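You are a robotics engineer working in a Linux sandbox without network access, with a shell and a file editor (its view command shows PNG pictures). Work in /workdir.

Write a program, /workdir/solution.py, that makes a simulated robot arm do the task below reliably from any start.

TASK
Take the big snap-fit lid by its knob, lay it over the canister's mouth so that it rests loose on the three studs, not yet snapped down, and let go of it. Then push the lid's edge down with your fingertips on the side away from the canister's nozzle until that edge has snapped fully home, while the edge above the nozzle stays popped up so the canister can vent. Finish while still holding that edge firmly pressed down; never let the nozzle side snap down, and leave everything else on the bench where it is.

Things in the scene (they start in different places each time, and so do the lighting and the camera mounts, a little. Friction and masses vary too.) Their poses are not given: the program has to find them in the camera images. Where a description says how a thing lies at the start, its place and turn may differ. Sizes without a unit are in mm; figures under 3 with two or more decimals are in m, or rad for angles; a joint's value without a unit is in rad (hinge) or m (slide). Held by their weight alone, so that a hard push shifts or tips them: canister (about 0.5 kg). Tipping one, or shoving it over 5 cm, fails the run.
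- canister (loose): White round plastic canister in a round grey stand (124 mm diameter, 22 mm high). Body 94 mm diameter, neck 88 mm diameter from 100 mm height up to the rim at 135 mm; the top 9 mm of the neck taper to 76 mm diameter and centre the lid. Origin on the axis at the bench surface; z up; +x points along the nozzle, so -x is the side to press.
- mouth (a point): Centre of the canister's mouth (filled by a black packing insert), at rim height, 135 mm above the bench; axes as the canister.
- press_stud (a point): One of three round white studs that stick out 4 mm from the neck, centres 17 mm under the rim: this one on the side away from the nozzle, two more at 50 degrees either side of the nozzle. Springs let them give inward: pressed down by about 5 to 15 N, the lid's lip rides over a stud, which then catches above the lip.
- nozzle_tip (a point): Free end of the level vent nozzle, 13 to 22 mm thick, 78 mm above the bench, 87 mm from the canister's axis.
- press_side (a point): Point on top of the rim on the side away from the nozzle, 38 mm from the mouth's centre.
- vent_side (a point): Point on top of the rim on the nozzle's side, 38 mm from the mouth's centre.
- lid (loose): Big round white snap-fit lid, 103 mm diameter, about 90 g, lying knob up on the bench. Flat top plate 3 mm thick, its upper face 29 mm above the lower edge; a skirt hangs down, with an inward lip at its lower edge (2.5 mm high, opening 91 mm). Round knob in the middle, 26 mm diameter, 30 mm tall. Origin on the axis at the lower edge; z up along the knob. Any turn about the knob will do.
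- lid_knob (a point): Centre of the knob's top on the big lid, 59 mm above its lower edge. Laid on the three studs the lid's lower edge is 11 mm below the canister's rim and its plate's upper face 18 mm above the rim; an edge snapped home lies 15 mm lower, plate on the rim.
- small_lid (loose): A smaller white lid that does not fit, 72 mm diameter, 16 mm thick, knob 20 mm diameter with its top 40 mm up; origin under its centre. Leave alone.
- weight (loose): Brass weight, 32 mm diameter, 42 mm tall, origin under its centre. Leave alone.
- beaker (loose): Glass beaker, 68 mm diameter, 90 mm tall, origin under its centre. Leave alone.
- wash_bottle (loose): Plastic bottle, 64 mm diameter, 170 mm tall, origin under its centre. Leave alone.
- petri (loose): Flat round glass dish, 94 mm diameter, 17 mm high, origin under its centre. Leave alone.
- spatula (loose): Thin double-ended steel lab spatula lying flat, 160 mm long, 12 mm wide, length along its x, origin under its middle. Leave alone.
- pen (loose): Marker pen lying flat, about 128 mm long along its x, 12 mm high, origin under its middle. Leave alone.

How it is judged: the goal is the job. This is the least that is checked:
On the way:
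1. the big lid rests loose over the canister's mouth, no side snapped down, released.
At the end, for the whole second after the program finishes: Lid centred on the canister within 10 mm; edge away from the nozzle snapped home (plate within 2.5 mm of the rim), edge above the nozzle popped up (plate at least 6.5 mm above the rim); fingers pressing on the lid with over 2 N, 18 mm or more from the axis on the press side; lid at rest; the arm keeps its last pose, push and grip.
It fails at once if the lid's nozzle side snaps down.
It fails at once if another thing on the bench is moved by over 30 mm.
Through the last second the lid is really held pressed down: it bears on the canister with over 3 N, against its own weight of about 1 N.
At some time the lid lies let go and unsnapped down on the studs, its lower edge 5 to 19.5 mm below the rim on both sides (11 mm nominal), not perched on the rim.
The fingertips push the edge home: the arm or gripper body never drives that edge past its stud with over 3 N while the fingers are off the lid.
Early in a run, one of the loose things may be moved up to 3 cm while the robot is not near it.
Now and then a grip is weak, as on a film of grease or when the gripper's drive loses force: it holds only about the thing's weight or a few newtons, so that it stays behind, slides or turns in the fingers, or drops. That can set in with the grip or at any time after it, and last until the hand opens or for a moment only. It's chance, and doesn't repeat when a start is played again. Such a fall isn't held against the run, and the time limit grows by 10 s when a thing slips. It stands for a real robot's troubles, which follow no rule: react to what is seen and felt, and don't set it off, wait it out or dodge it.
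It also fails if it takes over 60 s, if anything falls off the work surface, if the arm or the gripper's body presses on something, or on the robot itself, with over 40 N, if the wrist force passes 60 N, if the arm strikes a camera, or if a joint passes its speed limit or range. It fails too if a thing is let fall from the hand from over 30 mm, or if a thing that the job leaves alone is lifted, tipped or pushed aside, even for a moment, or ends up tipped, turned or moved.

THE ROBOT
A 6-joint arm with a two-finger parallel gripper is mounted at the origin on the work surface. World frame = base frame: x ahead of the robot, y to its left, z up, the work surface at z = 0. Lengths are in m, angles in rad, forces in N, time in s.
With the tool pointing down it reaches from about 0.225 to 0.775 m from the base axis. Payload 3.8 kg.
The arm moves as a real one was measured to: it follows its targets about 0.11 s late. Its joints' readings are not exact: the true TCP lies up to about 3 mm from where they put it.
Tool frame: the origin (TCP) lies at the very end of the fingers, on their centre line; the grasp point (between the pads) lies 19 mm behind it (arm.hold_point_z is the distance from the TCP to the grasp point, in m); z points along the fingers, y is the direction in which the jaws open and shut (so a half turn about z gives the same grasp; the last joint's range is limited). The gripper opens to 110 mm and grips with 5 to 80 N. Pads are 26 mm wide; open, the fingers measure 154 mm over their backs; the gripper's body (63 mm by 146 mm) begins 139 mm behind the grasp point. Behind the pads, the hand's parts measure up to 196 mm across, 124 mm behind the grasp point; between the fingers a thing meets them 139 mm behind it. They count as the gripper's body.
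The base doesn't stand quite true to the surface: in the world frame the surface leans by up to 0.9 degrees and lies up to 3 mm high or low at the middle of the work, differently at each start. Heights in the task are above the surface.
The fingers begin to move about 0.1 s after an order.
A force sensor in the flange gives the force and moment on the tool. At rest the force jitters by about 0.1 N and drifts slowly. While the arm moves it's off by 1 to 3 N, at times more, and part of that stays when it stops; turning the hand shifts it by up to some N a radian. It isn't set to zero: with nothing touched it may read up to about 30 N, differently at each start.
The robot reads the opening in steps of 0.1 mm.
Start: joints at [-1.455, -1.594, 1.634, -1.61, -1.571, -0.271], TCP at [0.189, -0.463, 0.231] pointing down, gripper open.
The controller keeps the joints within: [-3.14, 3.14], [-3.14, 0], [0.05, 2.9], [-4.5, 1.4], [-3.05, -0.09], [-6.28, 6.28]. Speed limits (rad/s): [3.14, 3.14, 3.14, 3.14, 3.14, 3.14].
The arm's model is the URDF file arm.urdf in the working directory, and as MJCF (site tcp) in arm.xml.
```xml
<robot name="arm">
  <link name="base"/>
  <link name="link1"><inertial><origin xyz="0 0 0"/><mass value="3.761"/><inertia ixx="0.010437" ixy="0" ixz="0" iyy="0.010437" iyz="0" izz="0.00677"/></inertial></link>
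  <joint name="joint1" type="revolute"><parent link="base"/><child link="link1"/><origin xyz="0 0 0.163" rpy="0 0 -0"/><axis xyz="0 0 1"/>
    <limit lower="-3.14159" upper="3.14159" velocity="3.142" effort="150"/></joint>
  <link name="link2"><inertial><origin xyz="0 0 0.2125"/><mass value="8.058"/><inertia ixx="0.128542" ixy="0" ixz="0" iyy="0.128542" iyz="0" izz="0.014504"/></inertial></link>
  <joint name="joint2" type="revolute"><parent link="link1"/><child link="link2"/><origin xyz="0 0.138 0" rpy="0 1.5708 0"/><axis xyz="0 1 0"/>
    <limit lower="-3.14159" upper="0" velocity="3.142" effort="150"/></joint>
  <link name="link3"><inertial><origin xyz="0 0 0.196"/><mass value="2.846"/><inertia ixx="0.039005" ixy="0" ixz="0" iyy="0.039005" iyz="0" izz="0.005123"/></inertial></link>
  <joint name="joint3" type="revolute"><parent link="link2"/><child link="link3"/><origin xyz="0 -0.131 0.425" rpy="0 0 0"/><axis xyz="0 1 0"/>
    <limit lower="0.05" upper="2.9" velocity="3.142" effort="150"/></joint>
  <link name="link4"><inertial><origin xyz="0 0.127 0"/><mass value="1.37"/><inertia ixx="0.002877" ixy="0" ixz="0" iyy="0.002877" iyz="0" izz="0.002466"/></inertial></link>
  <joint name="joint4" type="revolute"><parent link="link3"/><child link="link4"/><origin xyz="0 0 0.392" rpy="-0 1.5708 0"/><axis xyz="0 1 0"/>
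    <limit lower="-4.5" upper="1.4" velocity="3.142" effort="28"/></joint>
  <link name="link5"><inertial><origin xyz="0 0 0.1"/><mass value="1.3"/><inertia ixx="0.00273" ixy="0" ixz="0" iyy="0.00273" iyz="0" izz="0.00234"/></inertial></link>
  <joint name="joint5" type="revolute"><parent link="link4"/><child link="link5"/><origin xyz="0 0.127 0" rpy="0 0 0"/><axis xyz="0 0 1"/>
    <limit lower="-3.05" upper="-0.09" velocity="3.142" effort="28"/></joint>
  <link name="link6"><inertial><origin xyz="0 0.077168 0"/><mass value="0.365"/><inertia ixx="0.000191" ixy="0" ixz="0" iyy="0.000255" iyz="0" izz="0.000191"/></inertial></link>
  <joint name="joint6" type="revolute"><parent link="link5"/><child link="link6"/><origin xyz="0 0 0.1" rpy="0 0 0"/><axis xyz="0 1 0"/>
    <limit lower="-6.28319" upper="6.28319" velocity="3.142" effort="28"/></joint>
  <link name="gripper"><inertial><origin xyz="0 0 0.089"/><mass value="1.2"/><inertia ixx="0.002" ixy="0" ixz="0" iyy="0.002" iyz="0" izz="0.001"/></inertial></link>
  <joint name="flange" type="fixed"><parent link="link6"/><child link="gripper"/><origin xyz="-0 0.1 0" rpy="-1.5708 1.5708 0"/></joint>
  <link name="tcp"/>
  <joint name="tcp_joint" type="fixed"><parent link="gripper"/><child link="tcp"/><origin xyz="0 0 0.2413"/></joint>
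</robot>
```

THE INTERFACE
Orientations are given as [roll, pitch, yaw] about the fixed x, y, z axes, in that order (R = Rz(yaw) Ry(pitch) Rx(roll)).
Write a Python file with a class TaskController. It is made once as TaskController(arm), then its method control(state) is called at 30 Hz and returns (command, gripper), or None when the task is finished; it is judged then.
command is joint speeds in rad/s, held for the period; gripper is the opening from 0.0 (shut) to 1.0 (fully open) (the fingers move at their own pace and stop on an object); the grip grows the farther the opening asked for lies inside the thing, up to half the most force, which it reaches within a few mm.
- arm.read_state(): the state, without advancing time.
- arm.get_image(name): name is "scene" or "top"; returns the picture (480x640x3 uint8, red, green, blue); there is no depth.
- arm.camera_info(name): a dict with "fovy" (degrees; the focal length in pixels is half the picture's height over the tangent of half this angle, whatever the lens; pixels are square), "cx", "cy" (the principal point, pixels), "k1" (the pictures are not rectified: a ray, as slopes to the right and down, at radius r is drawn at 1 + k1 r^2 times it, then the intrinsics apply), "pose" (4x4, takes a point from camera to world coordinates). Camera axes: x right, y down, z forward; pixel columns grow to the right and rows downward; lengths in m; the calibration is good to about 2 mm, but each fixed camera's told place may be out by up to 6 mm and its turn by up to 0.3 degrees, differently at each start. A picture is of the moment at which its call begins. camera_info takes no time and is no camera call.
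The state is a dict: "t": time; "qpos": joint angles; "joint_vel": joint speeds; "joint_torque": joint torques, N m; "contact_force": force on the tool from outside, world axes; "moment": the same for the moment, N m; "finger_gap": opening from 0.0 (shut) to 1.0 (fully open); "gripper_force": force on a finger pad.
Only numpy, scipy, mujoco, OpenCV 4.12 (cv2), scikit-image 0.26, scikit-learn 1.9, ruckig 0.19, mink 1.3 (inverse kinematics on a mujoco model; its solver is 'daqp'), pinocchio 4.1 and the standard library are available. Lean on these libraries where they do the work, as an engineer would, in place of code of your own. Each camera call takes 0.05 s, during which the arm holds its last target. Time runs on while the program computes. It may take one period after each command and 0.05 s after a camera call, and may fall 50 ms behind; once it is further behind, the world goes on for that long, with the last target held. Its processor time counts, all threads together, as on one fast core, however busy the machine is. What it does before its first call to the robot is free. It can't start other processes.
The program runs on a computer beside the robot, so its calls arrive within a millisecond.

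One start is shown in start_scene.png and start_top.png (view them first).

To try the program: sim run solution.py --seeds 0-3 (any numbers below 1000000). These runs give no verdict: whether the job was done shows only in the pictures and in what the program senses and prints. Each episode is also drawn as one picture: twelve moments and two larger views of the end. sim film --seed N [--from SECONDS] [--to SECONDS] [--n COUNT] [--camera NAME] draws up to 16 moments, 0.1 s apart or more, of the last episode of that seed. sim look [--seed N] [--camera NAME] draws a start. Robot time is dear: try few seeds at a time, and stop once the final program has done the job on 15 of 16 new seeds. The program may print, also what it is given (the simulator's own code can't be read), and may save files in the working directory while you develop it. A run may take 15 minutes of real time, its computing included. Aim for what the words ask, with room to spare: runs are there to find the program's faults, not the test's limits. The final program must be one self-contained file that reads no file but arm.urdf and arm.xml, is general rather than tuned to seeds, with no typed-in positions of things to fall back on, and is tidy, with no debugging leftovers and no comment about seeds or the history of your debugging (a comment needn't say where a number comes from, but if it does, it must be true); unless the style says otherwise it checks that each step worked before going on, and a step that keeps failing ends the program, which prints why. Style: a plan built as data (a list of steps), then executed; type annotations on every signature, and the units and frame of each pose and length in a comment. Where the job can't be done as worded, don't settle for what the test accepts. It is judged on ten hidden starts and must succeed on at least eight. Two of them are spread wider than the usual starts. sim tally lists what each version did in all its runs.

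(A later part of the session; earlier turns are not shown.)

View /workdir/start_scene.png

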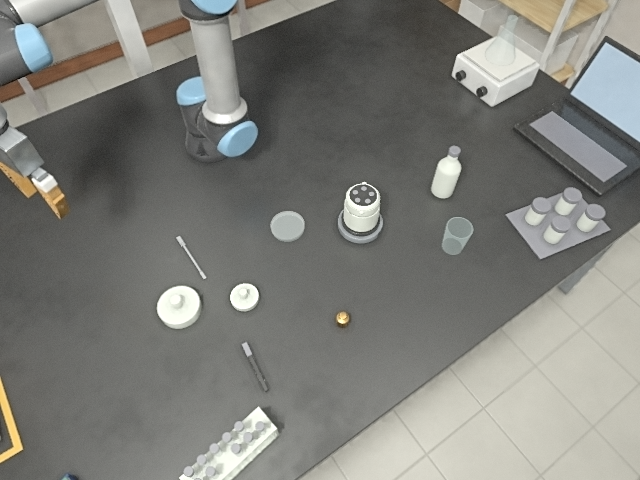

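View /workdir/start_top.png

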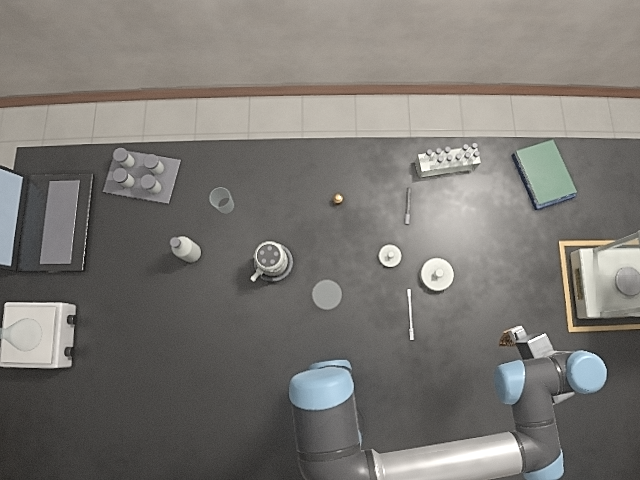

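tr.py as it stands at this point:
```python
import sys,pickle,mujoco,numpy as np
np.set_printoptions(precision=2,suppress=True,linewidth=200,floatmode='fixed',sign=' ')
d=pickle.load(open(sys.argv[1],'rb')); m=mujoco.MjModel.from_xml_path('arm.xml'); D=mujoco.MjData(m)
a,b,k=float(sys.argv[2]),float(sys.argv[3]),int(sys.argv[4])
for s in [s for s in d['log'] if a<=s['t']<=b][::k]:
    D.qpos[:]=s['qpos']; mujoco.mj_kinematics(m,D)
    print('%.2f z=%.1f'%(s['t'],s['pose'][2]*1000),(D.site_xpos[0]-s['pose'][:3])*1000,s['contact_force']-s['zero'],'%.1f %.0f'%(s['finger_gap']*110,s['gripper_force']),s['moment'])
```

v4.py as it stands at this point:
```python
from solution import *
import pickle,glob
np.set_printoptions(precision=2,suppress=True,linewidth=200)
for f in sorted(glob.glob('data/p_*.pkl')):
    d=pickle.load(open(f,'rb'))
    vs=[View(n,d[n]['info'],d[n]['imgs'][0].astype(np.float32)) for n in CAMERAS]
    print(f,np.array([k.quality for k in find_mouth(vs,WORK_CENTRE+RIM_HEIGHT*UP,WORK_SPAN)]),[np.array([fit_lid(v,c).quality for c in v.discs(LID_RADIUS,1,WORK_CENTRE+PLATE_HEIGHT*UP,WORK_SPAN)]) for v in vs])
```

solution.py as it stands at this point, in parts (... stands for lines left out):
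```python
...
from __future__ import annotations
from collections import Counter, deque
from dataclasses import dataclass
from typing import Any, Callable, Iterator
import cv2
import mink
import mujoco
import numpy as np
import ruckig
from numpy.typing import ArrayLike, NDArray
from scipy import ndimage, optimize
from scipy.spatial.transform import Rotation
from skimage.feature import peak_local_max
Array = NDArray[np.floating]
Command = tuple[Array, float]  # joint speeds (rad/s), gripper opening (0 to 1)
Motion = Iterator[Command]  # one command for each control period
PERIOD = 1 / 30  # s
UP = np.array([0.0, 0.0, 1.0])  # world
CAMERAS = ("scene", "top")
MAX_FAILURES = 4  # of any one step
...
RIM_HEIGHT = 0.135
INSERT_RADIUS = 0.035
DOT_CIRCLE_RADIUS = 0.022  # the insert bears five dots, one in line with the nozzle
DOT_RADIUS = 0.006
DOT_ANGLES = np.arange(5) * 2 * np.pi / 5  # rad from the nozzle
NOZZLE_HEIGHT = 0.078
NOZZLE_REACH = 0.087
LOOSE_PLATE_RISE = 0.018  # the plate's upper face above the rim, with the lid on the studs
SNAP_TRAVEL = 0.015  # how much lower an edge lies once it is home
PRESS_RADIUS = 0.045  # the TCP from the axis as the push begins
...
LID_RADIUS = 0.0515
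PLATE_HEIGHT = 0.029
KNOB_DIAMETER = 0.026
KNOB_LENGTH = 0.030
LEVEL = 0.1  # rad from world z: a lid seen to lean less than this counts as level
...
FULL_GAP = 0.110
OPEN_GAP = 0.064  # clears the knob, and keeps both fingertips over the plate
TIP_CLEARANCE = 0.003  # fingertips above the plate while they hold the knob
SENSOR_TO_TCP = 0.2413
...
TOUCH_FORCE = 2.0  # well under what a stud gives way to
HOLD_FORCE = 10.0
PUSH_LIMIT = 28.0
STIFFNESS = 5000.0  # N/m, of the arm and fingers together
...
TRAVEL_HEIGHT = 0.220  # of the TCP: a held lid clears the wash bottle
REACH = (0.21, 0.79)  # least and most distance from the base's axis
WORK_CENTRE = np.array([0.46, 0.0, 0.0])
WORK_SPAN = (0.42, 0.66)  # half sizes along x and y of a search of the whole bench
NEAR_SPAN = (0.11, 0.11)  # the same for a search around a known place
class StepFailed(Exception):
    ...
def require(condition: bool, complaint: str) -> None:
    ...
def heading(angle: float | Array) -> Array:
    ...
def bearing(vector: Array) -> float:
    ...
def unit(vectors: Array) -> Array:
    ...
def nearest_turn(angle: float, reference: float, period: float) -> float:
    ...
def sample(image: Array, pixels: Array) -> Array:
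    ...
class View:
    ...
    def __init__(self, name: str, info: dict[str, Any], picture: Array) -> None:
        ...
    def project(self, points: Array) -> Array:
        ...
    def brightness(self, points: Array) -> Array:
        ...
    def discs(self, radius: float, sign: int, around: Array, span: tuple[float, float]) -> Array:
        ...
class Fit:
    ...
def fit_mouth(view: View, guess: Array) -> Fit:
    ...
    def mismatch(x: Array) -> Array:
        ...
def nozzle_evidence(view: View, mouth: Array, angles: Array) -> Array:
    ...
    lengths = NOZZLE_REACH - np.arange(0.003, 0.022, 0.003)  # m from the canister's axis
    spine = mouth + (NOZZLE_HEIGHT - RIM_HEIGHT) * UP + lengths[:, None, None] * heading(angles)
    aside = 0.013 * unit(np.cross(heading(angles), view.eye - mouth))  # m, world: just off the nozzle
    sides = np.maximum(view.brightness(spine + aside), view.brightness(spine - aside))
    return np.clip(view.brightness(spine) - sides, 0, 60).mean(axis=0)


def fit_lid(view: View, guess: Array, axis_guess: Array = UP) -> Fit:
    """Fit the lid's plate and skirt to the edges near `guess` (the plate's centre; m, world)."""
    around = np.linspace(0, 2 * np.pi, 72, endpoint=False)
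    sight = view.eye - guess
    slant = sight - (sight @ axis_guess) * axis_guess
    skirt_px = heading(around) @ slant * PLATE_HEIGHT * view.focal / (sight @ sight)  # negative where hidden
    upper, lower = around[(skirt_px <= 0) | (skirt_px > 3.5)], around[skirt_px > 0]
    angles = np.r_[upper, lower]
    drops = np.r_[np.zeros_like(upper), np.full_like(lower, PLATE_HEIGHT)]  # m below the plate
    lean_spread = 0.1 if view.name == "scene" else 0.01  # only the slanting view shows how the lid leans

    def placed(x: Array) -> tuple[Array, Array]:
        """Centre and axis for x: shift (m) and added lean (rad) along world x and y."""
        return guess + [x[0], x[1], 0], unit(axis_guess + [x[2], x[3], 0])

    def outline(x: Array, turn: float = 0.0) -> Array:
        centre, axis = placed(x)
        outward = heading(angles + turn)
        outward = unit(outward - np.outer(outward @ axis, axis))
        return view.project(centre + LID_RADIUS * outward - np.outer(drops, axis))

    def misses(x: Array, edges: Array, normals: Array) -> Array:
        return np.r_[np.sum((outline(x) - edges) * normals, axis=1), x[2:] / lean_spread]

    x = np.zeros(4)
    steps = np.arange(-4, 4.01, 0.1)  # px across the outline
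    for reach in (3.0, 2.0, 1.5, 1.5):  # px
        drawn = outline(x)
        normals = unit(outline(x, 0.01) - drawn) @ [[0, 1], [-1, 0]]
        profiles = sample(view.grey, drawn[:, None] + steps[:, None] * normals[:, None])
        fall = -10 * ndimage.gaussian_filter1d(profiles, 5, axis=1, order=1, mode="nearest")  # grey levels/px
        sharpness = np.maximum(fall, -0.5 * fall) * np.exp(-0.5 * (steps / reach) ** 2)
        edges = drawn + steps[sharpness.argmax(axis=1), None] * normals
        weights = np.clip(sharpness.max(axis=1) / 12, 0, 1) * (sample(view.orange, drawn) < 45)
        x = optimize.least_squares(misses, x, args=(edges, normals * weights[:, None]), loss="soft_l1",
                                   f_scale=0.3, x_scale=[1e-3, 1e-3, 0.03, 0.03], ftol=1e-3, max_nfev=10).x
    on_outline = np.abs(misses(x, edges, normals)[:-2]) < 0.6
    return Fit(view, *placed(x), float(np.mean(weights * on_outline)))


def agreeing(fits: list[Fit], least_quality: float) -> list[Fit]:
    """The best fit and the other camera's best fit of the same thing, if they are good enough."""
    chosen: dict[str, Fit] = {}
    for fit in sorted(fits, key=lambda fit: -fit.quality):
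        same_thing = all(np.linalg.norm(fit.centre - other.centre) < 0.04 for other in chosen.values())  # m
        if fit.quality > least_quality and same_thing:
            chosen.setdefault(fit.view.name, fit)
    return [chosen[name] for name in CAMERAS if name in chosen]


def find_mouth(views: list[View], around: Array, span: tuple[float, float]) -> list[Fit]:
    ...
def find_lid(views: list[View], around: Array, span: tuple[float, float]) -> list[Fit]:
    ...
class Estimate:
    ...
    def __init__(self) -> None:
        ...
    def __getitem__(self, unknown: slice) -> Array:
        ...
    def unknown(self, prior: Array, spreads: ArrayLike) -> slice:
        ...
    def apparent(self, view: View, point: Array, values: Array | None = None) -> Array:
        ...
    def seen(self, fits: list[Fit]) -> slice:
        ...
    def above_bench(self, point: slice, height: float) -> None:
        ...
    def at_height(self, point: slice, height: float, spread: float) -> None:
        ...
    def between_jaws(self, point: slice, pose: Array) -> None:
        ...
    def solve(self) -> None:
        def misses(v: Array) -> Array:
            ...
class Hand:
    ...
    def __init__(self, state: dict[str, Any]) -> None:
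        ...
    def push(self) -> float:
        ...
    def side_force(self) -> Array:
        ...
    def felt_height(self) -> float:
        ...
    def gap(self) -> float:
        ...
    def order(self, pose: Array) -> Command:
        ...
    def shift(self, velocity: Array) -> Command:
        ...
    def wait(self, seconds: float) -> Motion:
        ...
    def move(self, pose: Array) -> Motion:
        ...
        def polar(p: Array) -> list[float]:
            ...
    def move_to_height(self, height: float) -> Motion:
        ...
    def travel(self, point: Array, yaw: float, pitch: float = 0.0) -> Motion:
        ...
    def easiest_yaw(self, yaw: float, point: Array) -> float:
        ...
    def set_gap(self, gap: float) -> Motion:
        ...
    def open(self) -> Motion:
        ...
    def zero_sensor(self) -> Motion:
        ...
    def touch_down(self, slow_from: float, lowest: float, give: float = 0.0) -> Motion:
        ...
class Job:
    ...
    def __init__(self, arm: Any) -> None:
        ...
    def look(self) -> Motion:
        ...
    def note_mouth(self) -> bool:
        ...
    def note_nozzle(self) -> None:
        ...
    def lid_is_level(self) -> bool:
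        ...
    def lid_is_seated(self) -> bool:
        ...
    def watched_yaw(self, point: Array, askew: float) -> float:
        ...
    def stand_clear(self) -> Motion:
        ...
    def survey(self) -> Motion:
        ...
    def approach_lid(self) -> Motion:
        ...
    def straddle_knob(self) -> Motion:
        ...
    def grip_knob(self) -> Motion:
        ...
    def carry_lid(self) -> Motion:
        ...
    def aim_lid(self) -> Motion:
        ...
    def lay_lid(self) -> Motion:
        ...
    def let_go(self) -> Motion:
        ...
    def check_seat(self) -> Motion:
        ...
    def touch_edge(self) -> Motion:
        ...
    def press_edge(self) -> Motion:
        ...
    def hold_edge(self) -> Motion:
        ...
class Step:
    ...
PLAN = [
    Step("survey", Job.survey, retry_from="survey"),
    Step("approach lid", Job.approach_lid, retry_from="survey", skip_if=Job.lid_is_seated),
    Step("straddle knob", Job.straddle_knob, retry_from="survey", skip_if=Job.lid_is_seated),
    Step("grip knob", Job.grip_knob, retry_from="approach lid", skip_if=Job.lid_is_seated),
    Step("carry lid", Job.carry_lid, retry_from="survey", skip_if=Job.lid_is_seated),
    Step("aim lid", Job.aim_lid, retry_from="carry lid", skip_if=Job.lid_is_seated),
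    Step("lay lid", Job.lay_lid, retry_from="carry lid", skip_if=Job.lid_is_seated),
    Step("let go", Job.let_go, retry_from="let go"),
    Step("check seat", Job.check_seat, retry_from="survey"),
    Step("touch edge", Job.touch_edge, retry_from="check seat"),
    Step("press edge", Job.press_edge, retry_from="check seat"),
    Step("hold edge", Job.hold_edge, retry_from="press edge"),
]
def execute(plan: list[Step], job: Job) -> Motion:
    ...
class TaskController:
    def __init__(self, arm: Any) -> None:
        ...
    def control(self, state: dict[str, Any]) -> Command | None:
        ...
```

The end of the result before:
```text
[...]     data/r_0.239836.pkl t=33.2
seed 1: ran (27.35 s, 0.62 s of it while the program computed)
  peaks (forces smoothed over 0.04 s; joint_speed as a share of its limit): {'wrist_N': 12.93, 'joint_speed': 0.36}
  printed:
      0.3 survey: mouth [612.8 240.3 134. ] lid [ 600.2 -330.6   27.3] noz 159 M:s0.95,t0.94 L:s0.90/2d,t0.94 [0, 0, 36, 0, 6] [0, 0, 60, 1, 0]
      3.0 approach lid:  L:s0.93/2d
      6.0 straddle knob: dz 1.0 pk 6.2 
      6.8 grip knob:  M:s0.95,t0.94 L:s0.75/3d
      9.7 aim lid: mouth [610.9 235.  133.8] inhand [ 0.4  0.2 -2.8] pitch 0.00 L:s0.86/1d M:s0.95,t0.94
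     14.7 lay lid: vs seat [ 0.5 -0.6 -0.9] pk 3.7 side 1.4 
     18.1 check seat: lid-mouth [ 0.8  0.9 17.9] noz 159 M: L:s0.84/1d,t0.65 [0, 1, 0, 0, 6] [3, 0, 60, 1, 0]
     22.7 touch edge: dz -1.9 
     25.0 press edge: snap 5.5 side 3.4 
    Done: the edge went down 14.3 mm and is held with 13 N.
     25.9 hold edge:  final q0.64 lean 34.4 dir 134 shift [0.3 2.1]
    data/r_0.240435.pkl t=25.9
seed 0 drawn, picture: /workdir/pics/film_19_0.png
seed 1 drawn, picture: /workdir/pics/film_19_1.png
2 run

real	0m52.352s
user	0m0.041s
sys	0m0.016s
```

```bash
cd /workdir; cat > ends.py <<'E'
import sys,pickle
from solution import *
t=[]
Z=int(sys.argv[1]); W=1600//(76*Z)//2*2
for f in sys.argv[2:]:
    d=pickle.load(open(f,'rb')); S=[s for s in d['shots'] if s['name']=='scene']
    for s in S[-2:]:
        v=View(s['name'],s['info'],s['img'].astype(np.float32)); p=v.project(S[-1]['pose'][:3])
        q=v.project([x['pose'] for x in d['log'] if x['gripper_force']>0.5 and .17<x['finger_gap']<.25][-1][:3]-.015*UP)
        t.append(cv2.resize(cv2.getRectSubPix(s['img'],(76,76),(round(q[0])-.5,round(q[1])-.5)),None,fx=Z,fy=Z,interpolation=cv2.INTER_CUBIC))
while len(t)%W: t.append(t[0]*0)
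cv2.imwrite('v.png',np.vstack([np.hstack(t[i:i+W]) for i in range(0,len(t),W)])[...,::-1])
E
python3 ends.py 7 data/r_0.239836.pkl data/r_0.240435.pkl data/r_0.229444.pkl; python3 tr.py data/r_0.239836.pkl 28.3 34 3; python3 tr.py data/r_0.239836.pkl 6.2 7 2
```

View /workdir/v.png

```text
28.31 z=162.8 [ 0.05 -0.00  1.89] [ 0.03  0.00  0.16] 0.5 0 [-0.00  0.31 -0.09]
28.41 z=160.8 [ 0.01  0.00  2.07] [ 0.39 -0.10  0.27] 0.5 0 [-0.00  0.31 -0.08]
28.51 z=159.6 [-0.01 -0.00  1.33] [ 0.36 -0.17 -0.14] 0.5 0 [ 0.00  0.31 -0.08]
28.61 z=158.8 [-0.02  0.00  0.89] [ 0.53 -0.02 -0.41] 0.5 0 [ 0.01  0.30 -0.08]
28.71 z=158.0 [-0.00  0.00  0.84] [ 0.68  0.32 -0.28] 0.5 0 [ 0.01  0.30 -0.08]
28.81 z=157.2 [ 0.00  0.00  0.84] [ 0.59  0.50  0.14] 0.5 0 [ 0.01  0.31 -0.08]
28.91 z=156.4 [ 0.00  0.00  0.84] [ 0.32  0.35  0.01] 0.5 0 [ 0.01  0.32 -0.08]
29.01 z=155.6 [ 0.00  0.00  0.84] [ 0.68  0.37  0.12] 0.5 0 [ 0.00  0.32 -0.09]
29.11 z=154.8 [-0.01  0.00  0.83] [ 0.29 -0.13  0.17] 0.5 0 [-0.01  0.32 -0.09]
29.21 z=154.0 [-0.00  0.00  0.83] [ 0.42 -0.14 -0.17] 0.5 0 [-0.00  0.32 -0.09]
29.31 z=153.2 [ 0.04  0.00  0.89] [ 0.36  0.11  1.13] 0.5 1 [ 0.01  0.28 -0.09]
29.41 z=152.7 [ 0.14  0.01  0.72] [ 0.74 -0.11  2.17] 0.5 1 [ 0.05  0.17 -0.09]
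29.51 z=152.7 [ 0.21  0.01  0.41] [ 0.87  0.42  2.27] 0.5 1 [ 0.07  0.10 -0.09]
29.61 z=152.4 [ 0.19  0.01  0.57] [ 1.32  0.34  2.19] 0.5 1 [ 0.08  0.07 -0.09]
29.71 z=151.7 [ 0.13  0.00  1.01] [ 1.42  0.36  2.74] 0.5 2 [ 0.09  0.02 -0.10]
29.81 z=151.0 [ 0.16 -0.00  1.14] [ 1.53  0.92  3.23] 0.5 2 [ 0.12 -0.07 -0.09]
29.91 z=150.3 [ 0.19 -0.00  1.16] [ 1.85  0.80  2.62] 0.5 2 [ 0.13 -0.17 -0.08]
30.01 z=149.6 [ 0.22  0.00  1.17] [ 2.23  0.62  2.94] 0.5 2 [ 0.13 -0.28 -0.09]
30.11 z=148.9 [ 0.25  0.00  1.17] [ 2.35  0.14  2.56] 0.5 1 [ 0.12 -0.37 -0.08]
30.21 z=148.2 [ 0.25  0.00  1.14] [ 2.49  0.35  2.31] 0.5 1 [ 0.12 -0.41 -0.09]
30.31 z=147.5 [ 0.17 -0.01  1.06] [ 2.30  0.44  1.67] 0.5 1 [ 0.10 -0.27 -0.08]
30.41 z=146.8 [ 0.14 -0.01  1.01] [ 2.54  0.23  1.21] 0.5 1 [ 0.08 -0.30 -0.09]
30.51 z=146.1 [-0.00 -0.04  0.90] [ 1.15 -0.01  0.26] 0.5 0 [-0.02  0.10 -0.09]
30.61 z=145.4 [-0.18 -0.03  0.74] [ 0.63 -0.06  0.00] 0.5 0 [-0.00  0.30 -0.08]
30.71 z=144.7 [-0.18 -0.03  0.73] [ 0.39  0.15  0.03] 0.5 0 [ 0.00  0.31 -0.08]
30.81 z=144.0 [-0.18 -0.03  0.73] [ 0.19  0.18  0.46] 0.5 0 [-0.00  0.32 -0.08]
30.91 z=143.3 [-0.18 -0.03  0.73] [ 0.19 -0.05  0.45] 0.5 0 [-0.01  0.32 -0.09]
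31.01 z=142.6 [-0.18 -0.03  0.73] [ 0.52  0.04  0.12] 0.5 0 [-0.00  0.31 -0.08]
31.11 z=141.9 [-0.18 -0.02  0.73] [ 0.33 -0.16  0.05] 0.5 0 [-0.01  0.32 -0.09]
31.21 z=141.2 [-0.18 -0.03  0.73] [ 0.30 -0.02  0.10] 0.5 0 [-0.00  0.31 -0.09]
31.31 z=140.5 [-0.08 -0.01  0.73] [ 0.99  0.17 -0.10] 0.5 0 [-0.00  0.30 -0.08]
31.41 z=139.8 [-0.01 -0.00  0.73] [ 0.52  0.17  0.31] 0.5 0 [-0.00  0.30 -0.08]
31.51 z=139.1 [ 0.01 -0.00  0.74] [ 0.30  0.24  0.61] 0.5 0 [-0.00  0.34 -0.09]
31.61 z=138.4 [ 0.03 -0.00  0.79] [ 0.30  0.25  1.21] 0.5 0 [-0.01  0.38 -0.09]
31.71 z=137.7 [ 0.07 -0.00  0.87] [-0.05  0.09  1.89] 0.5 1 [-0.01  0.43 -0.09]
31.81 z=137.0 [ 0.12 -0.00  0.98] [-0.04  0.25  3.65] 0.5 1 [-0.01  0.45 -0.08]
31.91 z=136.3 [ 0.21 -0.01  1.11] [ 0.54 -0.22  4.31] 0.5 2 [ 0.00  0.43 -0.09]
32.01 z=135.6 [ 0.31 -0.01  1.27] [ 0.15  0.30  6.08] 0.5 3 [ 0.02  0.40 -0.08]
32.11 z=134.9 [ 0.41  0.00  1.41] [ 1.11  0.42  6.54] 0.5 3 [ 0.07  0.17 -0.09]
32.21 z=134.2 [ 0.55  0.01  1.55] [ 1.17  0.34  8.39] 0.5 4 [ 0.10  0.15 -0.09]
32.31 z=133.5 [ 0.70  0.02  1.73] [ 2.05  0.33  9.31] 0.5 5 [ 0.13 -0.02 -0.09]
32.41 z=133.1 [ 0.86  0.03  1.69] [  2.10   1.15  11.12] 0.5 5 [ 0.18 -0.22 -0.08]
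32.51 z=133.1 [ 0.96  0.03  1.41] [  2.45   0.96  11.33] 0.5 6 [ 0.19 -0.32 -0.09]
32.61 z=133.1 [ 0.99  0.04  1.37] [  2.47   0.73  11.56] 0.5 6 [ 0.19 -0.30 -0.08]
32.71 z=133.1 [ 0.99  0.04  1.37] [  2.35   0.92  11.15] 0.5 6 [ 0.20 -0.30 -0.09]
32.81 z=133.1 [ 0.99  0.04  1.37] [  2.42   0.96  11.37] 0.5 6 [ 0.20 -0.29 -0.08]
32.91 z=133.1 [ 0.99  0.04  1.37] [  2.34   0.75  11.38] 0.5 6 [ 0.19 -0.30 -0.09]
33.01 z=133.1 [ 0.99  0.04  1.37] [  2.08   0.66  11.39] 0.5 6 [ 0.19 -0.29 -0.09]
33.11 z=133.1 [ 0.99  0.03  1.37] [  2.12   0.68  11.64] 0.5 6 [ 0.20 -0.30 -0.08]
33.21 z=133.1 [ 0.99  0.04  1.37] [  2.44   0.91  11.51] 0.5 6 [ 0.20 -0.30 -0.10]
6.20 z=32.0 [ 0.06 -0.05 -0.36] [-0.02  0.01  0.15] 64.0 0 [ 0.18  0.06 -0.05]
6.27 z=32.0 [ 0.04 -0.03 -0.08] [-0.11 -0.42 -0.29] 59.2 0 [ 0.17  0.07 -0.05]
6.33 z=32.0 [ 0.03 -0.02 -0.00] [ 0.02 -0.13 -0.38] 38.1 0 [ 0.17  0.07 -0.05]
6.40 z=32.0 [ 0.03  0.00  0.02] [-0.15 -0.76 -0.25] 22.8 40 [ 0.09  0.06 -0.05]
6.47 z=32.0 [ 0.03  0.00  0.01] [-0.03 -0.13 -0.01] 22.8 40 [ 0.19  0.01 -0.05]
6.53 z=32.0 [ 0.02  0.00  0.01] [ 0.15 -0.24  0.02] 22.8 40 [ 0.18 -0.01 -0.05]
6.60 z=32.0 [ 0.02 -0.00  0.01] [ 0.17 -0.26 -0.09] 22.8 40 [ 0.18  0.00 -0.05]
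6.67 z=32.0 [ 0.02 -0.00  0.01] [ 0.05 -0.37 -0.27] 22.8 40 [ 0.18  0.01 -0.05]
6.94 z=32.0 [-0.00 -0.00 -0.01] [-0.07 -0.23 -0.50] 23.2 14 [ 0.14  0.04 -0.05]
```

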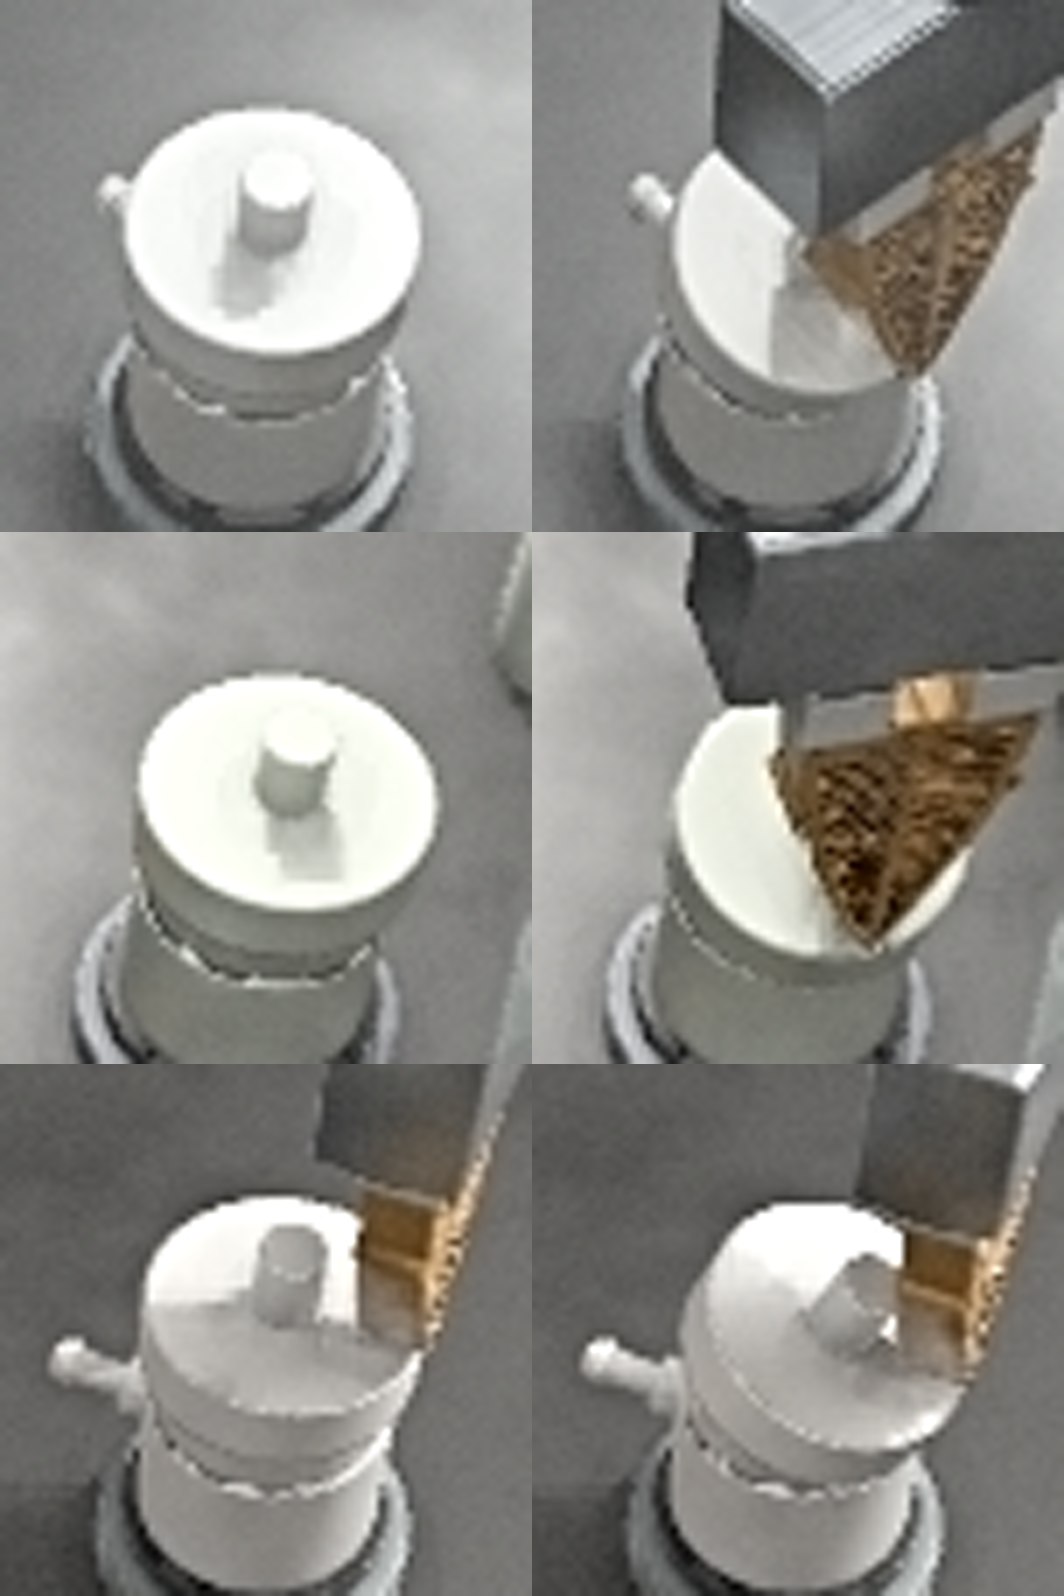

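```bash
cd /workdir; cat > ov.py <<'E'
import sys,pickle
from solution import *
rows=[]
for arg in sys.argv[1:]:
    f,noz=arg.split(':'); n=heading(np.radians(float(noz)))
    d=pickle.load(open('data/r_%s.pkl'%f,'rb')); S=[s for s in d['shots'] if s['name']=='scene']
    V=[View(s['name'],s['info'],s['img'].astype(np.float32)) for s in S]
    m=[k for v in V for k in find_mouth([v],WORK_CENTRE+RIM_HEIGHT*UP,WORK_SPAN)][-1].centre
    v=V[-1]; q=v.project(m).round(); t=[]; Z=7
    for lean in (None,12.5,18,24):
        im=cv2.resize(cv2.getRectSubPix(S[-1]['img'],(60,70),(q[0]-.5,q[1]-.5)),None,fx=Z,fy=Z,interpolation=cv2.INTER_CUBIC)
        if lean:
            R=Rotation.from_rotvec(np.radians(lean)*np.cross(n,UP)); a=heading(np.linspace(0,6.283,70))
            th=np.radians(lean)
            # lip centre on the axis; plate underside passes through the rim's press point
            ax=R.apply(UP); o=m+UP*((-0.038*n)@ax-0.026)/ax[2]
            for r,z,c in((.0515,0,(0,0,255)),(.0515,.029,(255,0,0)),(.013,.059,(0,200,0))):
                for e in v.project(o+R.apply(r*a+z*UP)): cv2.circle(im,tuple(((e-q+[30.5,35.5])*Z-.5).round().astype(int).tolist()),1,c,-1)
        t.append(im)
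    rows.append(np.hstack(t))
cv2.imwrite('v.png',np.vstack(rows)[...,::-1])
E
python3 ov.py 0.239836:188 0.240435:159 0.229444:215
```

View /workdir/v.png

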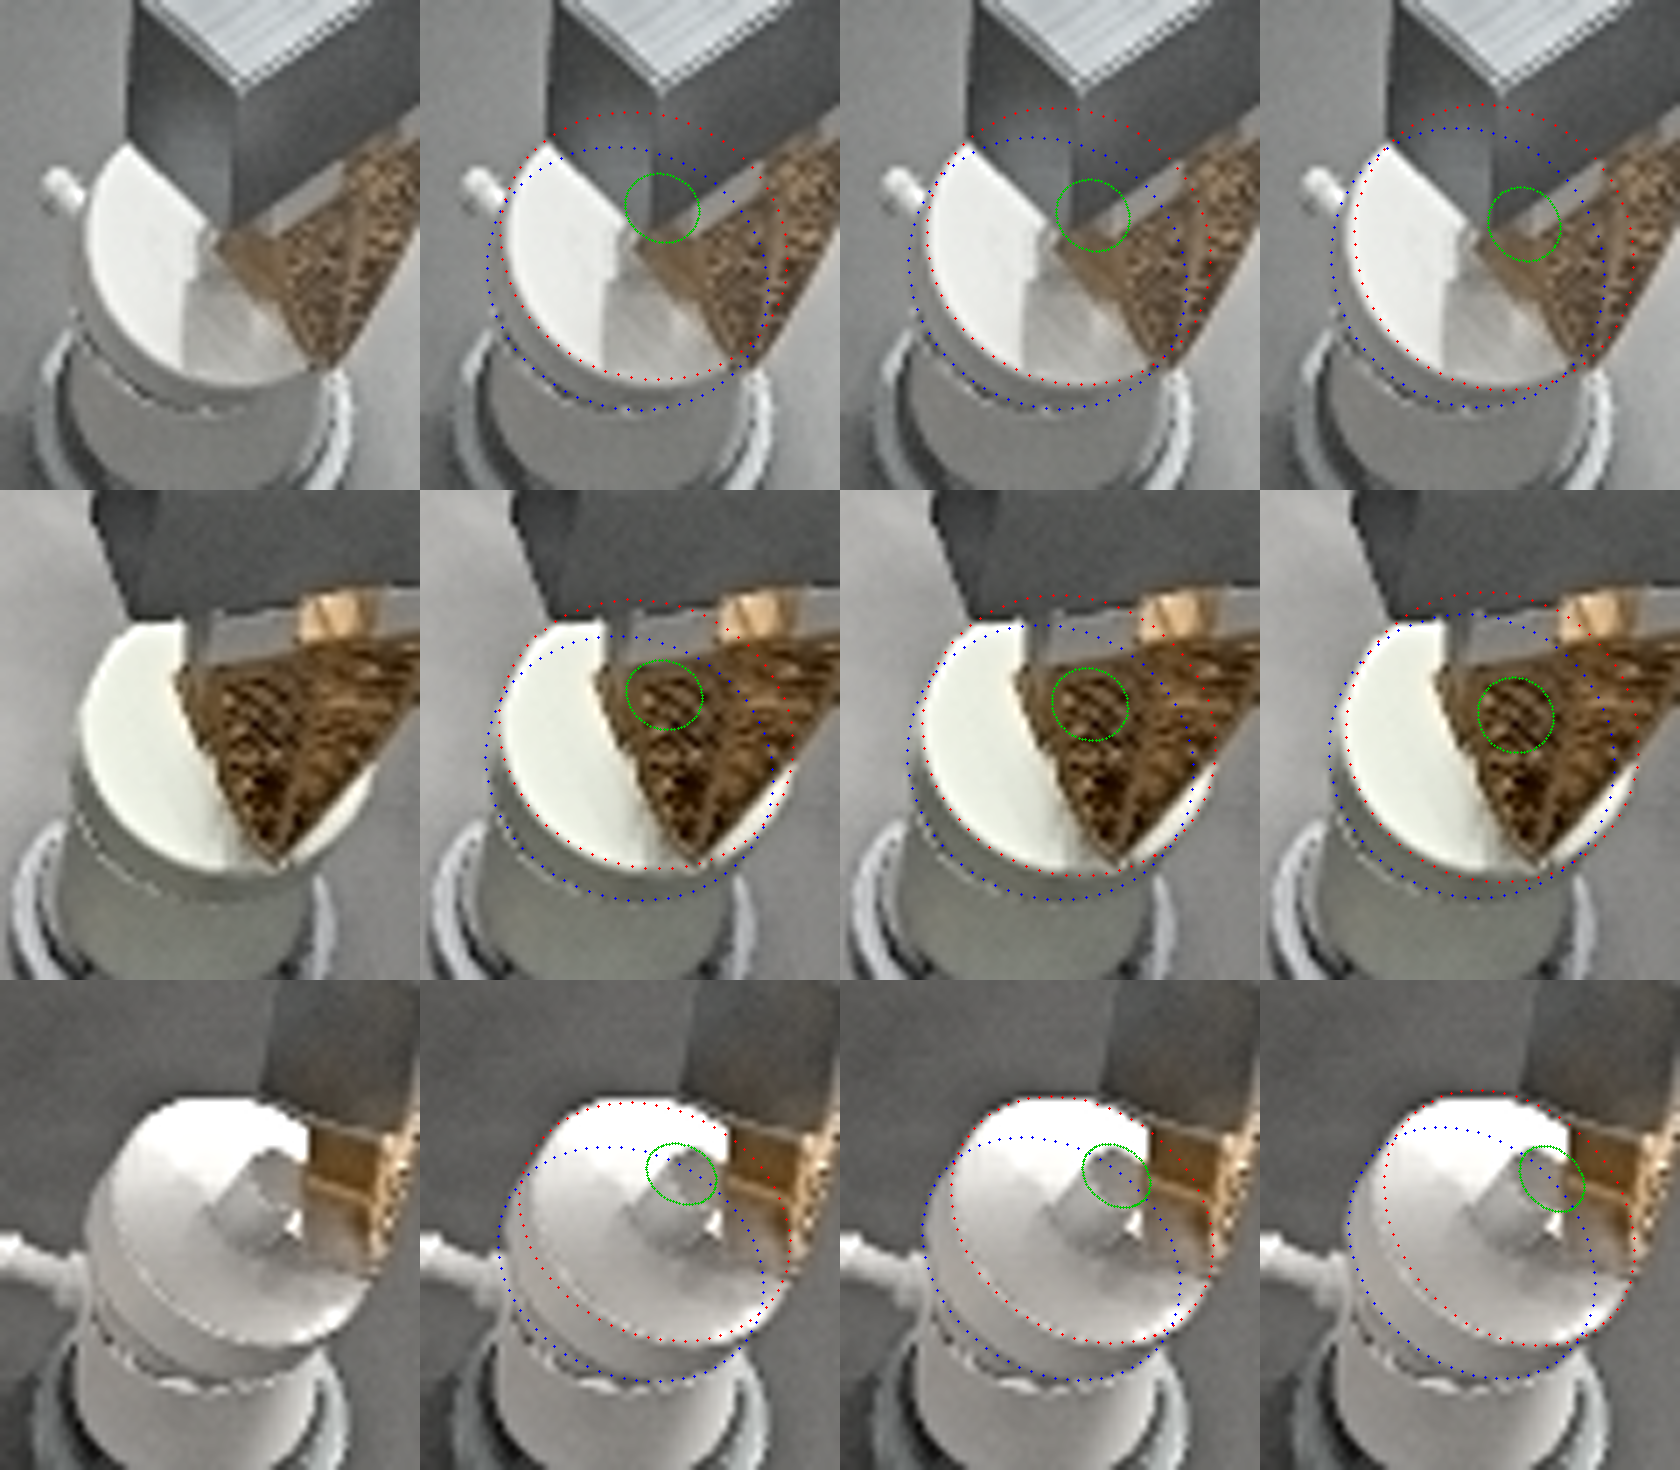

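```bash
cd /workdir; cat > ed.py <<'E'
import re
s=open('solution.py').read()
a=s.index('def fit_lid('); b=s.index('def agreeing(')
s=s[:a]+'''def refine_lid(fit: Fit, reach: float) -> Fit:
    """Pull the lid's outline onto the picture's edges within about `reach` px of it."""
    view, sight = fit.view, fit.view.eye - fit.centre
    around = np.linspace(0, 2 * np.pi, 72, endpoint=False)
    slant = sight - (sight @ fit.axis) * fit.axis
    skirt = np.maximum(heading(around) @ slant, 0) * PLATE_HEIGHT * view.focal / (sight @ sight)  # px in sight
    # A wide skirt shows an upper and a lower edge; a narrow one blurs into a single edge, anywhere across it.
    marks = []  # angle (rad), drop below the plate (m), slack (px), inner and outer end of the search (px)
    for angle, width in zip(around, skirt):
        if width > 3.5:
            marks += [(angle, 0, 0, -4, width / 2), (angle, PLATE_HEIGHT, 0, -width / 2, 4)]
        else:
            marks += [(angle, PLATE_HEIGHT / 2 * (width > 0), width / 2, -4, 4)]
    angles, drops, slack, inner, outer = np.transpose(marks)
    lean_spread = 0.1 if view.name == "scene" else 0.02  # rad: only the slanting view shows the lean well

    def placed(x: Array) -> tuple[Array, Array]:
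        """Centre and axis for x: shift (m) and added lean (rad) along world x and y."""
        return fit.centre + [x[0], x[1], 0], unit(fit.axis + [x[2], x[3], 0])

    def outline(x: Array, turn: float = 0.0) -> Array:
        centre, axis = placed(x)
        outward = heading(angles + turn)
        outward = unit(outward - np.outer(outward @ axis, axis))
        return view.project(centre + LID_RADIUS * outward - np.outer(drops, axis))

    drawn = outline(np.zeros(4))
    normals = unit(outline(np.zeros(4), 0.01) - drawn) @ [[0, 1], [-1, 0]]
    steps = np.linspace(-4, 4, 81)  # px outwards
    profiles = sample(view.grey, drawn[:, None] + steps[:, None] * normals[:, None])
    fall = -10 * ndimage.gaussian_filter1d(profiles, 5, axis=1, order=1, mode="nearest")  # grey levels/px
    sharpness = np.maximum(fall, -0.5 * fall)
    sharpness *= sharpness == ndimage.maximum_filter1d(sharpness, 3, axis=1)
    sharpness *= (inner[:, None] < steps) * (steps < outer[:, None]) * np.exp(-0.5 * (steps / reach) ** 2)
    edges = drawn + steps[sharpness.argmax(axis=1), None] * normals
    weights = np.clip(sharpness.max(axis=1) / 12, 0, 1) * (sample(view.orange, drawn) < 45)

    def gaps(x: Array) -> Array:
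        across = np.sum((outline(x) - edges) * normals, axis=1)  # px
        return across - np.clip(across, -slack, slack)

    best = optimize.least_squares(lambda x: np.r_[gaps(x) * weights, x[2:] / lean_spread], np.zeros(4), loss="soft_l1",
                                  f_scale=0.3, x_scale=[1e-3, 1e-3, 0.03, 0.03], ftol=1e-3, max_nfev=10).x
    return Fit(view, *placed(best), float(np.mean(weights * (np.abs(gaps(best)) < 0.5))))


def fit_lid(view: View, centre: Array, axis: Array = UP) -> Fit:
    """Fit the lid, starting from a guess at its plate's centre (m, world) and its axis."""
    fit = Fit(view, centre, axis, 0.0)
    for reach in (3.0, 2.0, 1.5, 1.5):
        fit = refine_lid(fit, reach)
    return fit


def shows_knob(fit: Fit) -> bool:
    """Whether the middle of the disc has the light and shade of a knob, which the dish lacks."""
    patch = np.mgrid[-7:8, -7:8, 0:1].reshape(3, -1).T * 0.003  # m, world axes
    return fit.view.brightness(fit.centre + patch).std() > 3.5  # grey levels


'''+s[b:]
open('solution.py','w').write(s)
E
python3 ed.py; cat > v4.py <<'E'
from solution import *
import pickle,glob
np.set_printoptions(precision=2,suppress=True,linewidth=200)
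patch = np.mgrid[-7:8, -7:8, 0:1].reshape(3, -1).T * 0.003
def desc(k,c): return '(q%.2f %2.0fd s%.1f b%.0f m%.0f)'%(k.quality,np.degrees(np.arccos(k.axis[2])),k.view.brightness(k.centre+patch).std(),np.median(k.view.brightness(k.centre+patch*1.5)),1000*np.linalg.norm(c-k.centre))
for f in sorted(glob.glob('data/p_*.pkl')):
    d=pickle.load(open(f,'rb'))
    for n in CAMERAS:
        v=View(n,d[n]['info'],d[n]['imgs'][0].astype(np.float32))
        print(f[9:15],n[0],np.array([fit_mouth(v,c).quality for c in v.discs(INSERT_RADIUS,-1,WORK_CENTRE+RIM_HEIGHT*UP,WORK_SPAN)]),*[desc(fit_lid(v,c),c) for c in v.discs(LID_RADIUS,1,WORK_CENTRE+PLATE_HEIGHT*UP,WORK_SPAN)])
for f in sorted(glob.glob('data/r_*.pkl')):
    d=pickle.load(open(f,'rb')); c0=[x['pose'] for x in d['log'] if x['gripper_force']>0.5 and .17<x['finger_gap']<.25][-1][:3]
    for s in d['shots'][2:]:
        if s['pose'][1]<-.45:
            v=View(s['name'],s['info'],s['img'].astype(np.float32))
            print(s['name'],np.array([fit_mouth(v,c).quality for c in v.discs(INSERT_RADIUS,-1,c0-.02*UP,NEAR_SPAN)]),*[desc(fit_lid(v,c),c) for c in v.discs(LID_RADIUS,1,c0,NEAR_SPAN)])
E
python3 v4.py
```

```text
208421 s [ 0.96 -0.04  0.09  0.29 -0.1 ] (q1.00  1d s17.8 b236 m1) (q0.47  3d s26.5 b116 m0) (q0.31  2d s1.5 b165 m2) (q0.64 10d s33.8 b207 m1)
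208421 t [0.97 0.09 0.17 0.3  0.16] (q1.00  0d s25.3 b230 m3) (q0.64  0d s26.5 b122 m2) (q0.47  2d s17.9 b180 m2) (q0.38  0d s8.7 b187 m1) (q0.43  1d s8.0 b183 m1)
220201 s [ 0.96  0.13  0.22 -0.07  0.19] (q0.98  0d s25.9 b224 m1) (q0.59  5d s29.0 b112 m0) (q0.36  9d s1.8 b197 m3)
220201 t [0.94 0.05 0.23 0.24] (q1.00  0d s17.0 b211 m2) (q0.48  2d s33.1 b117 m3)
224241 s [0.95 0.2  0.09 0.17 0.08] (q0.98  0d s24.1 b223 m2) (q0.61  3d s38.6 b99 m1) (q0.39  4d s1.3 b158 m4)
224241 t [0.95 0.2  0.27 0.13 0.21] (q1.00  0d s23.2 b224 m2) (q0.47  1d s12.5 b186 m2) (q0.41  1d s14.8 b197 m1) (q0.40  1d s32.7 b122 m7)
225370 s [0.94 0.19] (q0.87  1d s21.1 b253 m0) (q0.51  1d s34.8 b110 m1) (q0.31  4d s1.0 b183 m3) (q0.59 10d s11.8 b225 m7) (q0.45  5d s28.0 b226 m1)
225370 t [0.96 0.29 0.21 0.37 0.34] (q1.00  0d s30.3 b235 m1) (q0.54  1d s24.2 b115 m2) (q0.34  1d s5.9 b200 m2)
226968 s [0.94 0.1 ] (q0.94  3d s27.8 b255 m2) (q0.59  3d s31.2 b113 m1) (q0.39  8d s1.2 b178 m8) (q0.40  3d s52.2 b208 m1)
226968 t [0.95 0.2  0.05] (q1.00  0d s36.1 b243 m1) (q0.53  1d s25.9 b108 m3)
229444 s [0.95 0.29 0.13 0.14 0.19] (q1.00  1d s24.1 b235 m1) (q0.60  3d s31.0 b111 m3) (q0.38  7d s1.1 b173 m5)
229444 t [0.95 0.12 0.22] (q1.00  0d s20.7 b206 m3) (q0.58  1d s30.5 b97 m1) (q0.48  1d s10.5 b169 m2) (q0.46  1d s7.9 b190 m1)
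232312 s [0.96 0.2  0.12 0.36 0.18] (q0.97  1d s31.9 b232 m1) (q0.55  2d s20.0 b136 m0) (q0.36  8d s1.3 b169 m4)
232312 t [0.95 0.18 0.21 0.23] (q1.00  0d s16.7 b221 m0) (q0.46  1d s33.1 b100 m3) (q0.48  2d s11.9 b176 m1) (q0.35  1d s13.7 b207 m1)
236159 s [ 0.95 -0.02 -0.  ] (q0.99  2d s25.9 b241 m1) (q0.60  2d s19.9 b98 m1) (q0.37  7d s2.1 b196 m6) (q0.59  4d s24.1 b142 m1)
236159 t [0.93 0.16 0.14] (q1.00  0d s12.5 b239 m1) (q0.51  1d s29.8 b93 m5) (q0.43  3d s23.6 b229 m1)
239836 s [0.95 0.19 0.06 0.34 0.06] (q1.00  2d s26.9 b219 m1) (q0.57  3d s15.7 b151 m1) (q0.37  7d s2.0 b167 m4)
239836 t [0.94 0.21 0.42 0.31] (q1.00  0d s14.8 b234 m2) (q0.64  1d s35.5 b103 m2) (q0.50  1d s10.5 b193 m1) (q0.29  0d s9.5 b227 m0)
240435 s [ 0.95  0.05  0.24  0.37 -0.02] (q0.97  2d s24.4 b207 m1) (q0.63  3d s18.6 b150 m0)
240435 t [0.94 0.14 0.19 0.13] (q1.00  0d s16.1 b221 m1) (q0.73  1d s39.4 b118 m1) (q0.46  2d s10.7 b207 m2) (q0.55  1d s53.1 b159 m8)
242842 s [0.94] (q1.00  1d s14.7 b241 m2) (q0.55  5d s31.8 b99 m1) (q0.35  3d s1.0 b161 m3) (q0.43  1d s69.5 b203 m3) (q0.64  9d s13.3 b220 m3)
242842 t [ 0.96  0.15 -0.02 -0.01  0.28] (q1.00  0d s37.4 b230 m0) (q0.63  1d s30.8 b102 m1) (q0.41  1d s6.6 b184 m1) (q0.39  0d s34.1 b170 m3)
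247360 s [0.94 0.1  0.14 0.22 0.34] (q0.97  1d s32.4 b243 m2) (q0.56  1d s18.9 b179 m0) (q0.36  8d s1.5 b189 m3)
247360 t [0.95 0.33 0.18 0.2  0.18] (q0.99  0d s18.1 b223 m1) (q0.50  1d s38.0 b111 m2) (q0.49  1d s9.5 b187 m2) (q0.40  1d s14.5 b217 m2)
261641 s [ 0.94  0.12  0.13 -0.12  0.19] (q0.98  0d s27.2 b218 m0) (q0.64  4d s36.7 b108 m2) (q0.23  5d s0.8 b175 m2)
261641 t [0.95 0.16 0.2  0.24 0.02] (q1.00  0d s20.4 b214 m2) (q0.47  1d s40.8 b110 m3)
269261 s [0.96 0.23 0.29 0.35 0.06] (q0.96  2d s25.1 b233 m1) (q0.64  3d s25.8 b124 m1) (q0.38  8d s1.1 b173 m3)
269261 t [0.95 0.22 0.2  0.35] (q1.00  0d s16.8 b207 m1) (q0.50  1d s28.1 b106 m0) (q0.44  2d s8.9 b173 m2) (q0.25  1d s13.4 b196 m2)
274036 s [0.57 0.05 0.14 0.12 0.35] (q1.00  2d s23.4 b212 m0)
274036 t [0.94 0.2  0.22 0.23] (q1.00  0d s13.4 b213 m1) (q0.46  1d s35.0 b110 m3) (q0.46  5d s11.8 b188 m4)
274912 s [0.96 0.31 0.27 0.27 0.08] (q0.95  1d s25.6 b215 m1) (q0.65  2d s33.9 b124 m1) (q0.42  8d s16.0 b144 m5) (q0.27  8d s1.2 b201 m6)
274912 t [0.94 0.16] (q0.99  0d s11.7 b189 m2) (q0.46  2d s35.6 b113 m4) (q0.47  2d s17.4 b185 m1) (q0.39  1d s14.4 b210 m2)
scene [0.07 0.19 0.05 0.08 0.26] (q0.77  2d s31.7 b254 m2)
top [0.38 0.18 0.19 0.   0.12] (q1.00  0d s30.8 b228 m0)
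scene [-0.    0.16  0.39  0.12  0.05] (q0.86  1d s36.2 b245 m2)
top [0.41 0.19 0.34 0.32 0.17] (q0.97  0d s22.7 b247 m2)
scene [0.22 0.15 0.36 0.21 0.14] (q0.77  1d s39.6 b247 m1)
top [0.23 0.12 0.3  0.12 0.36] (q0.97  0d s21.8 b252 m2)
```

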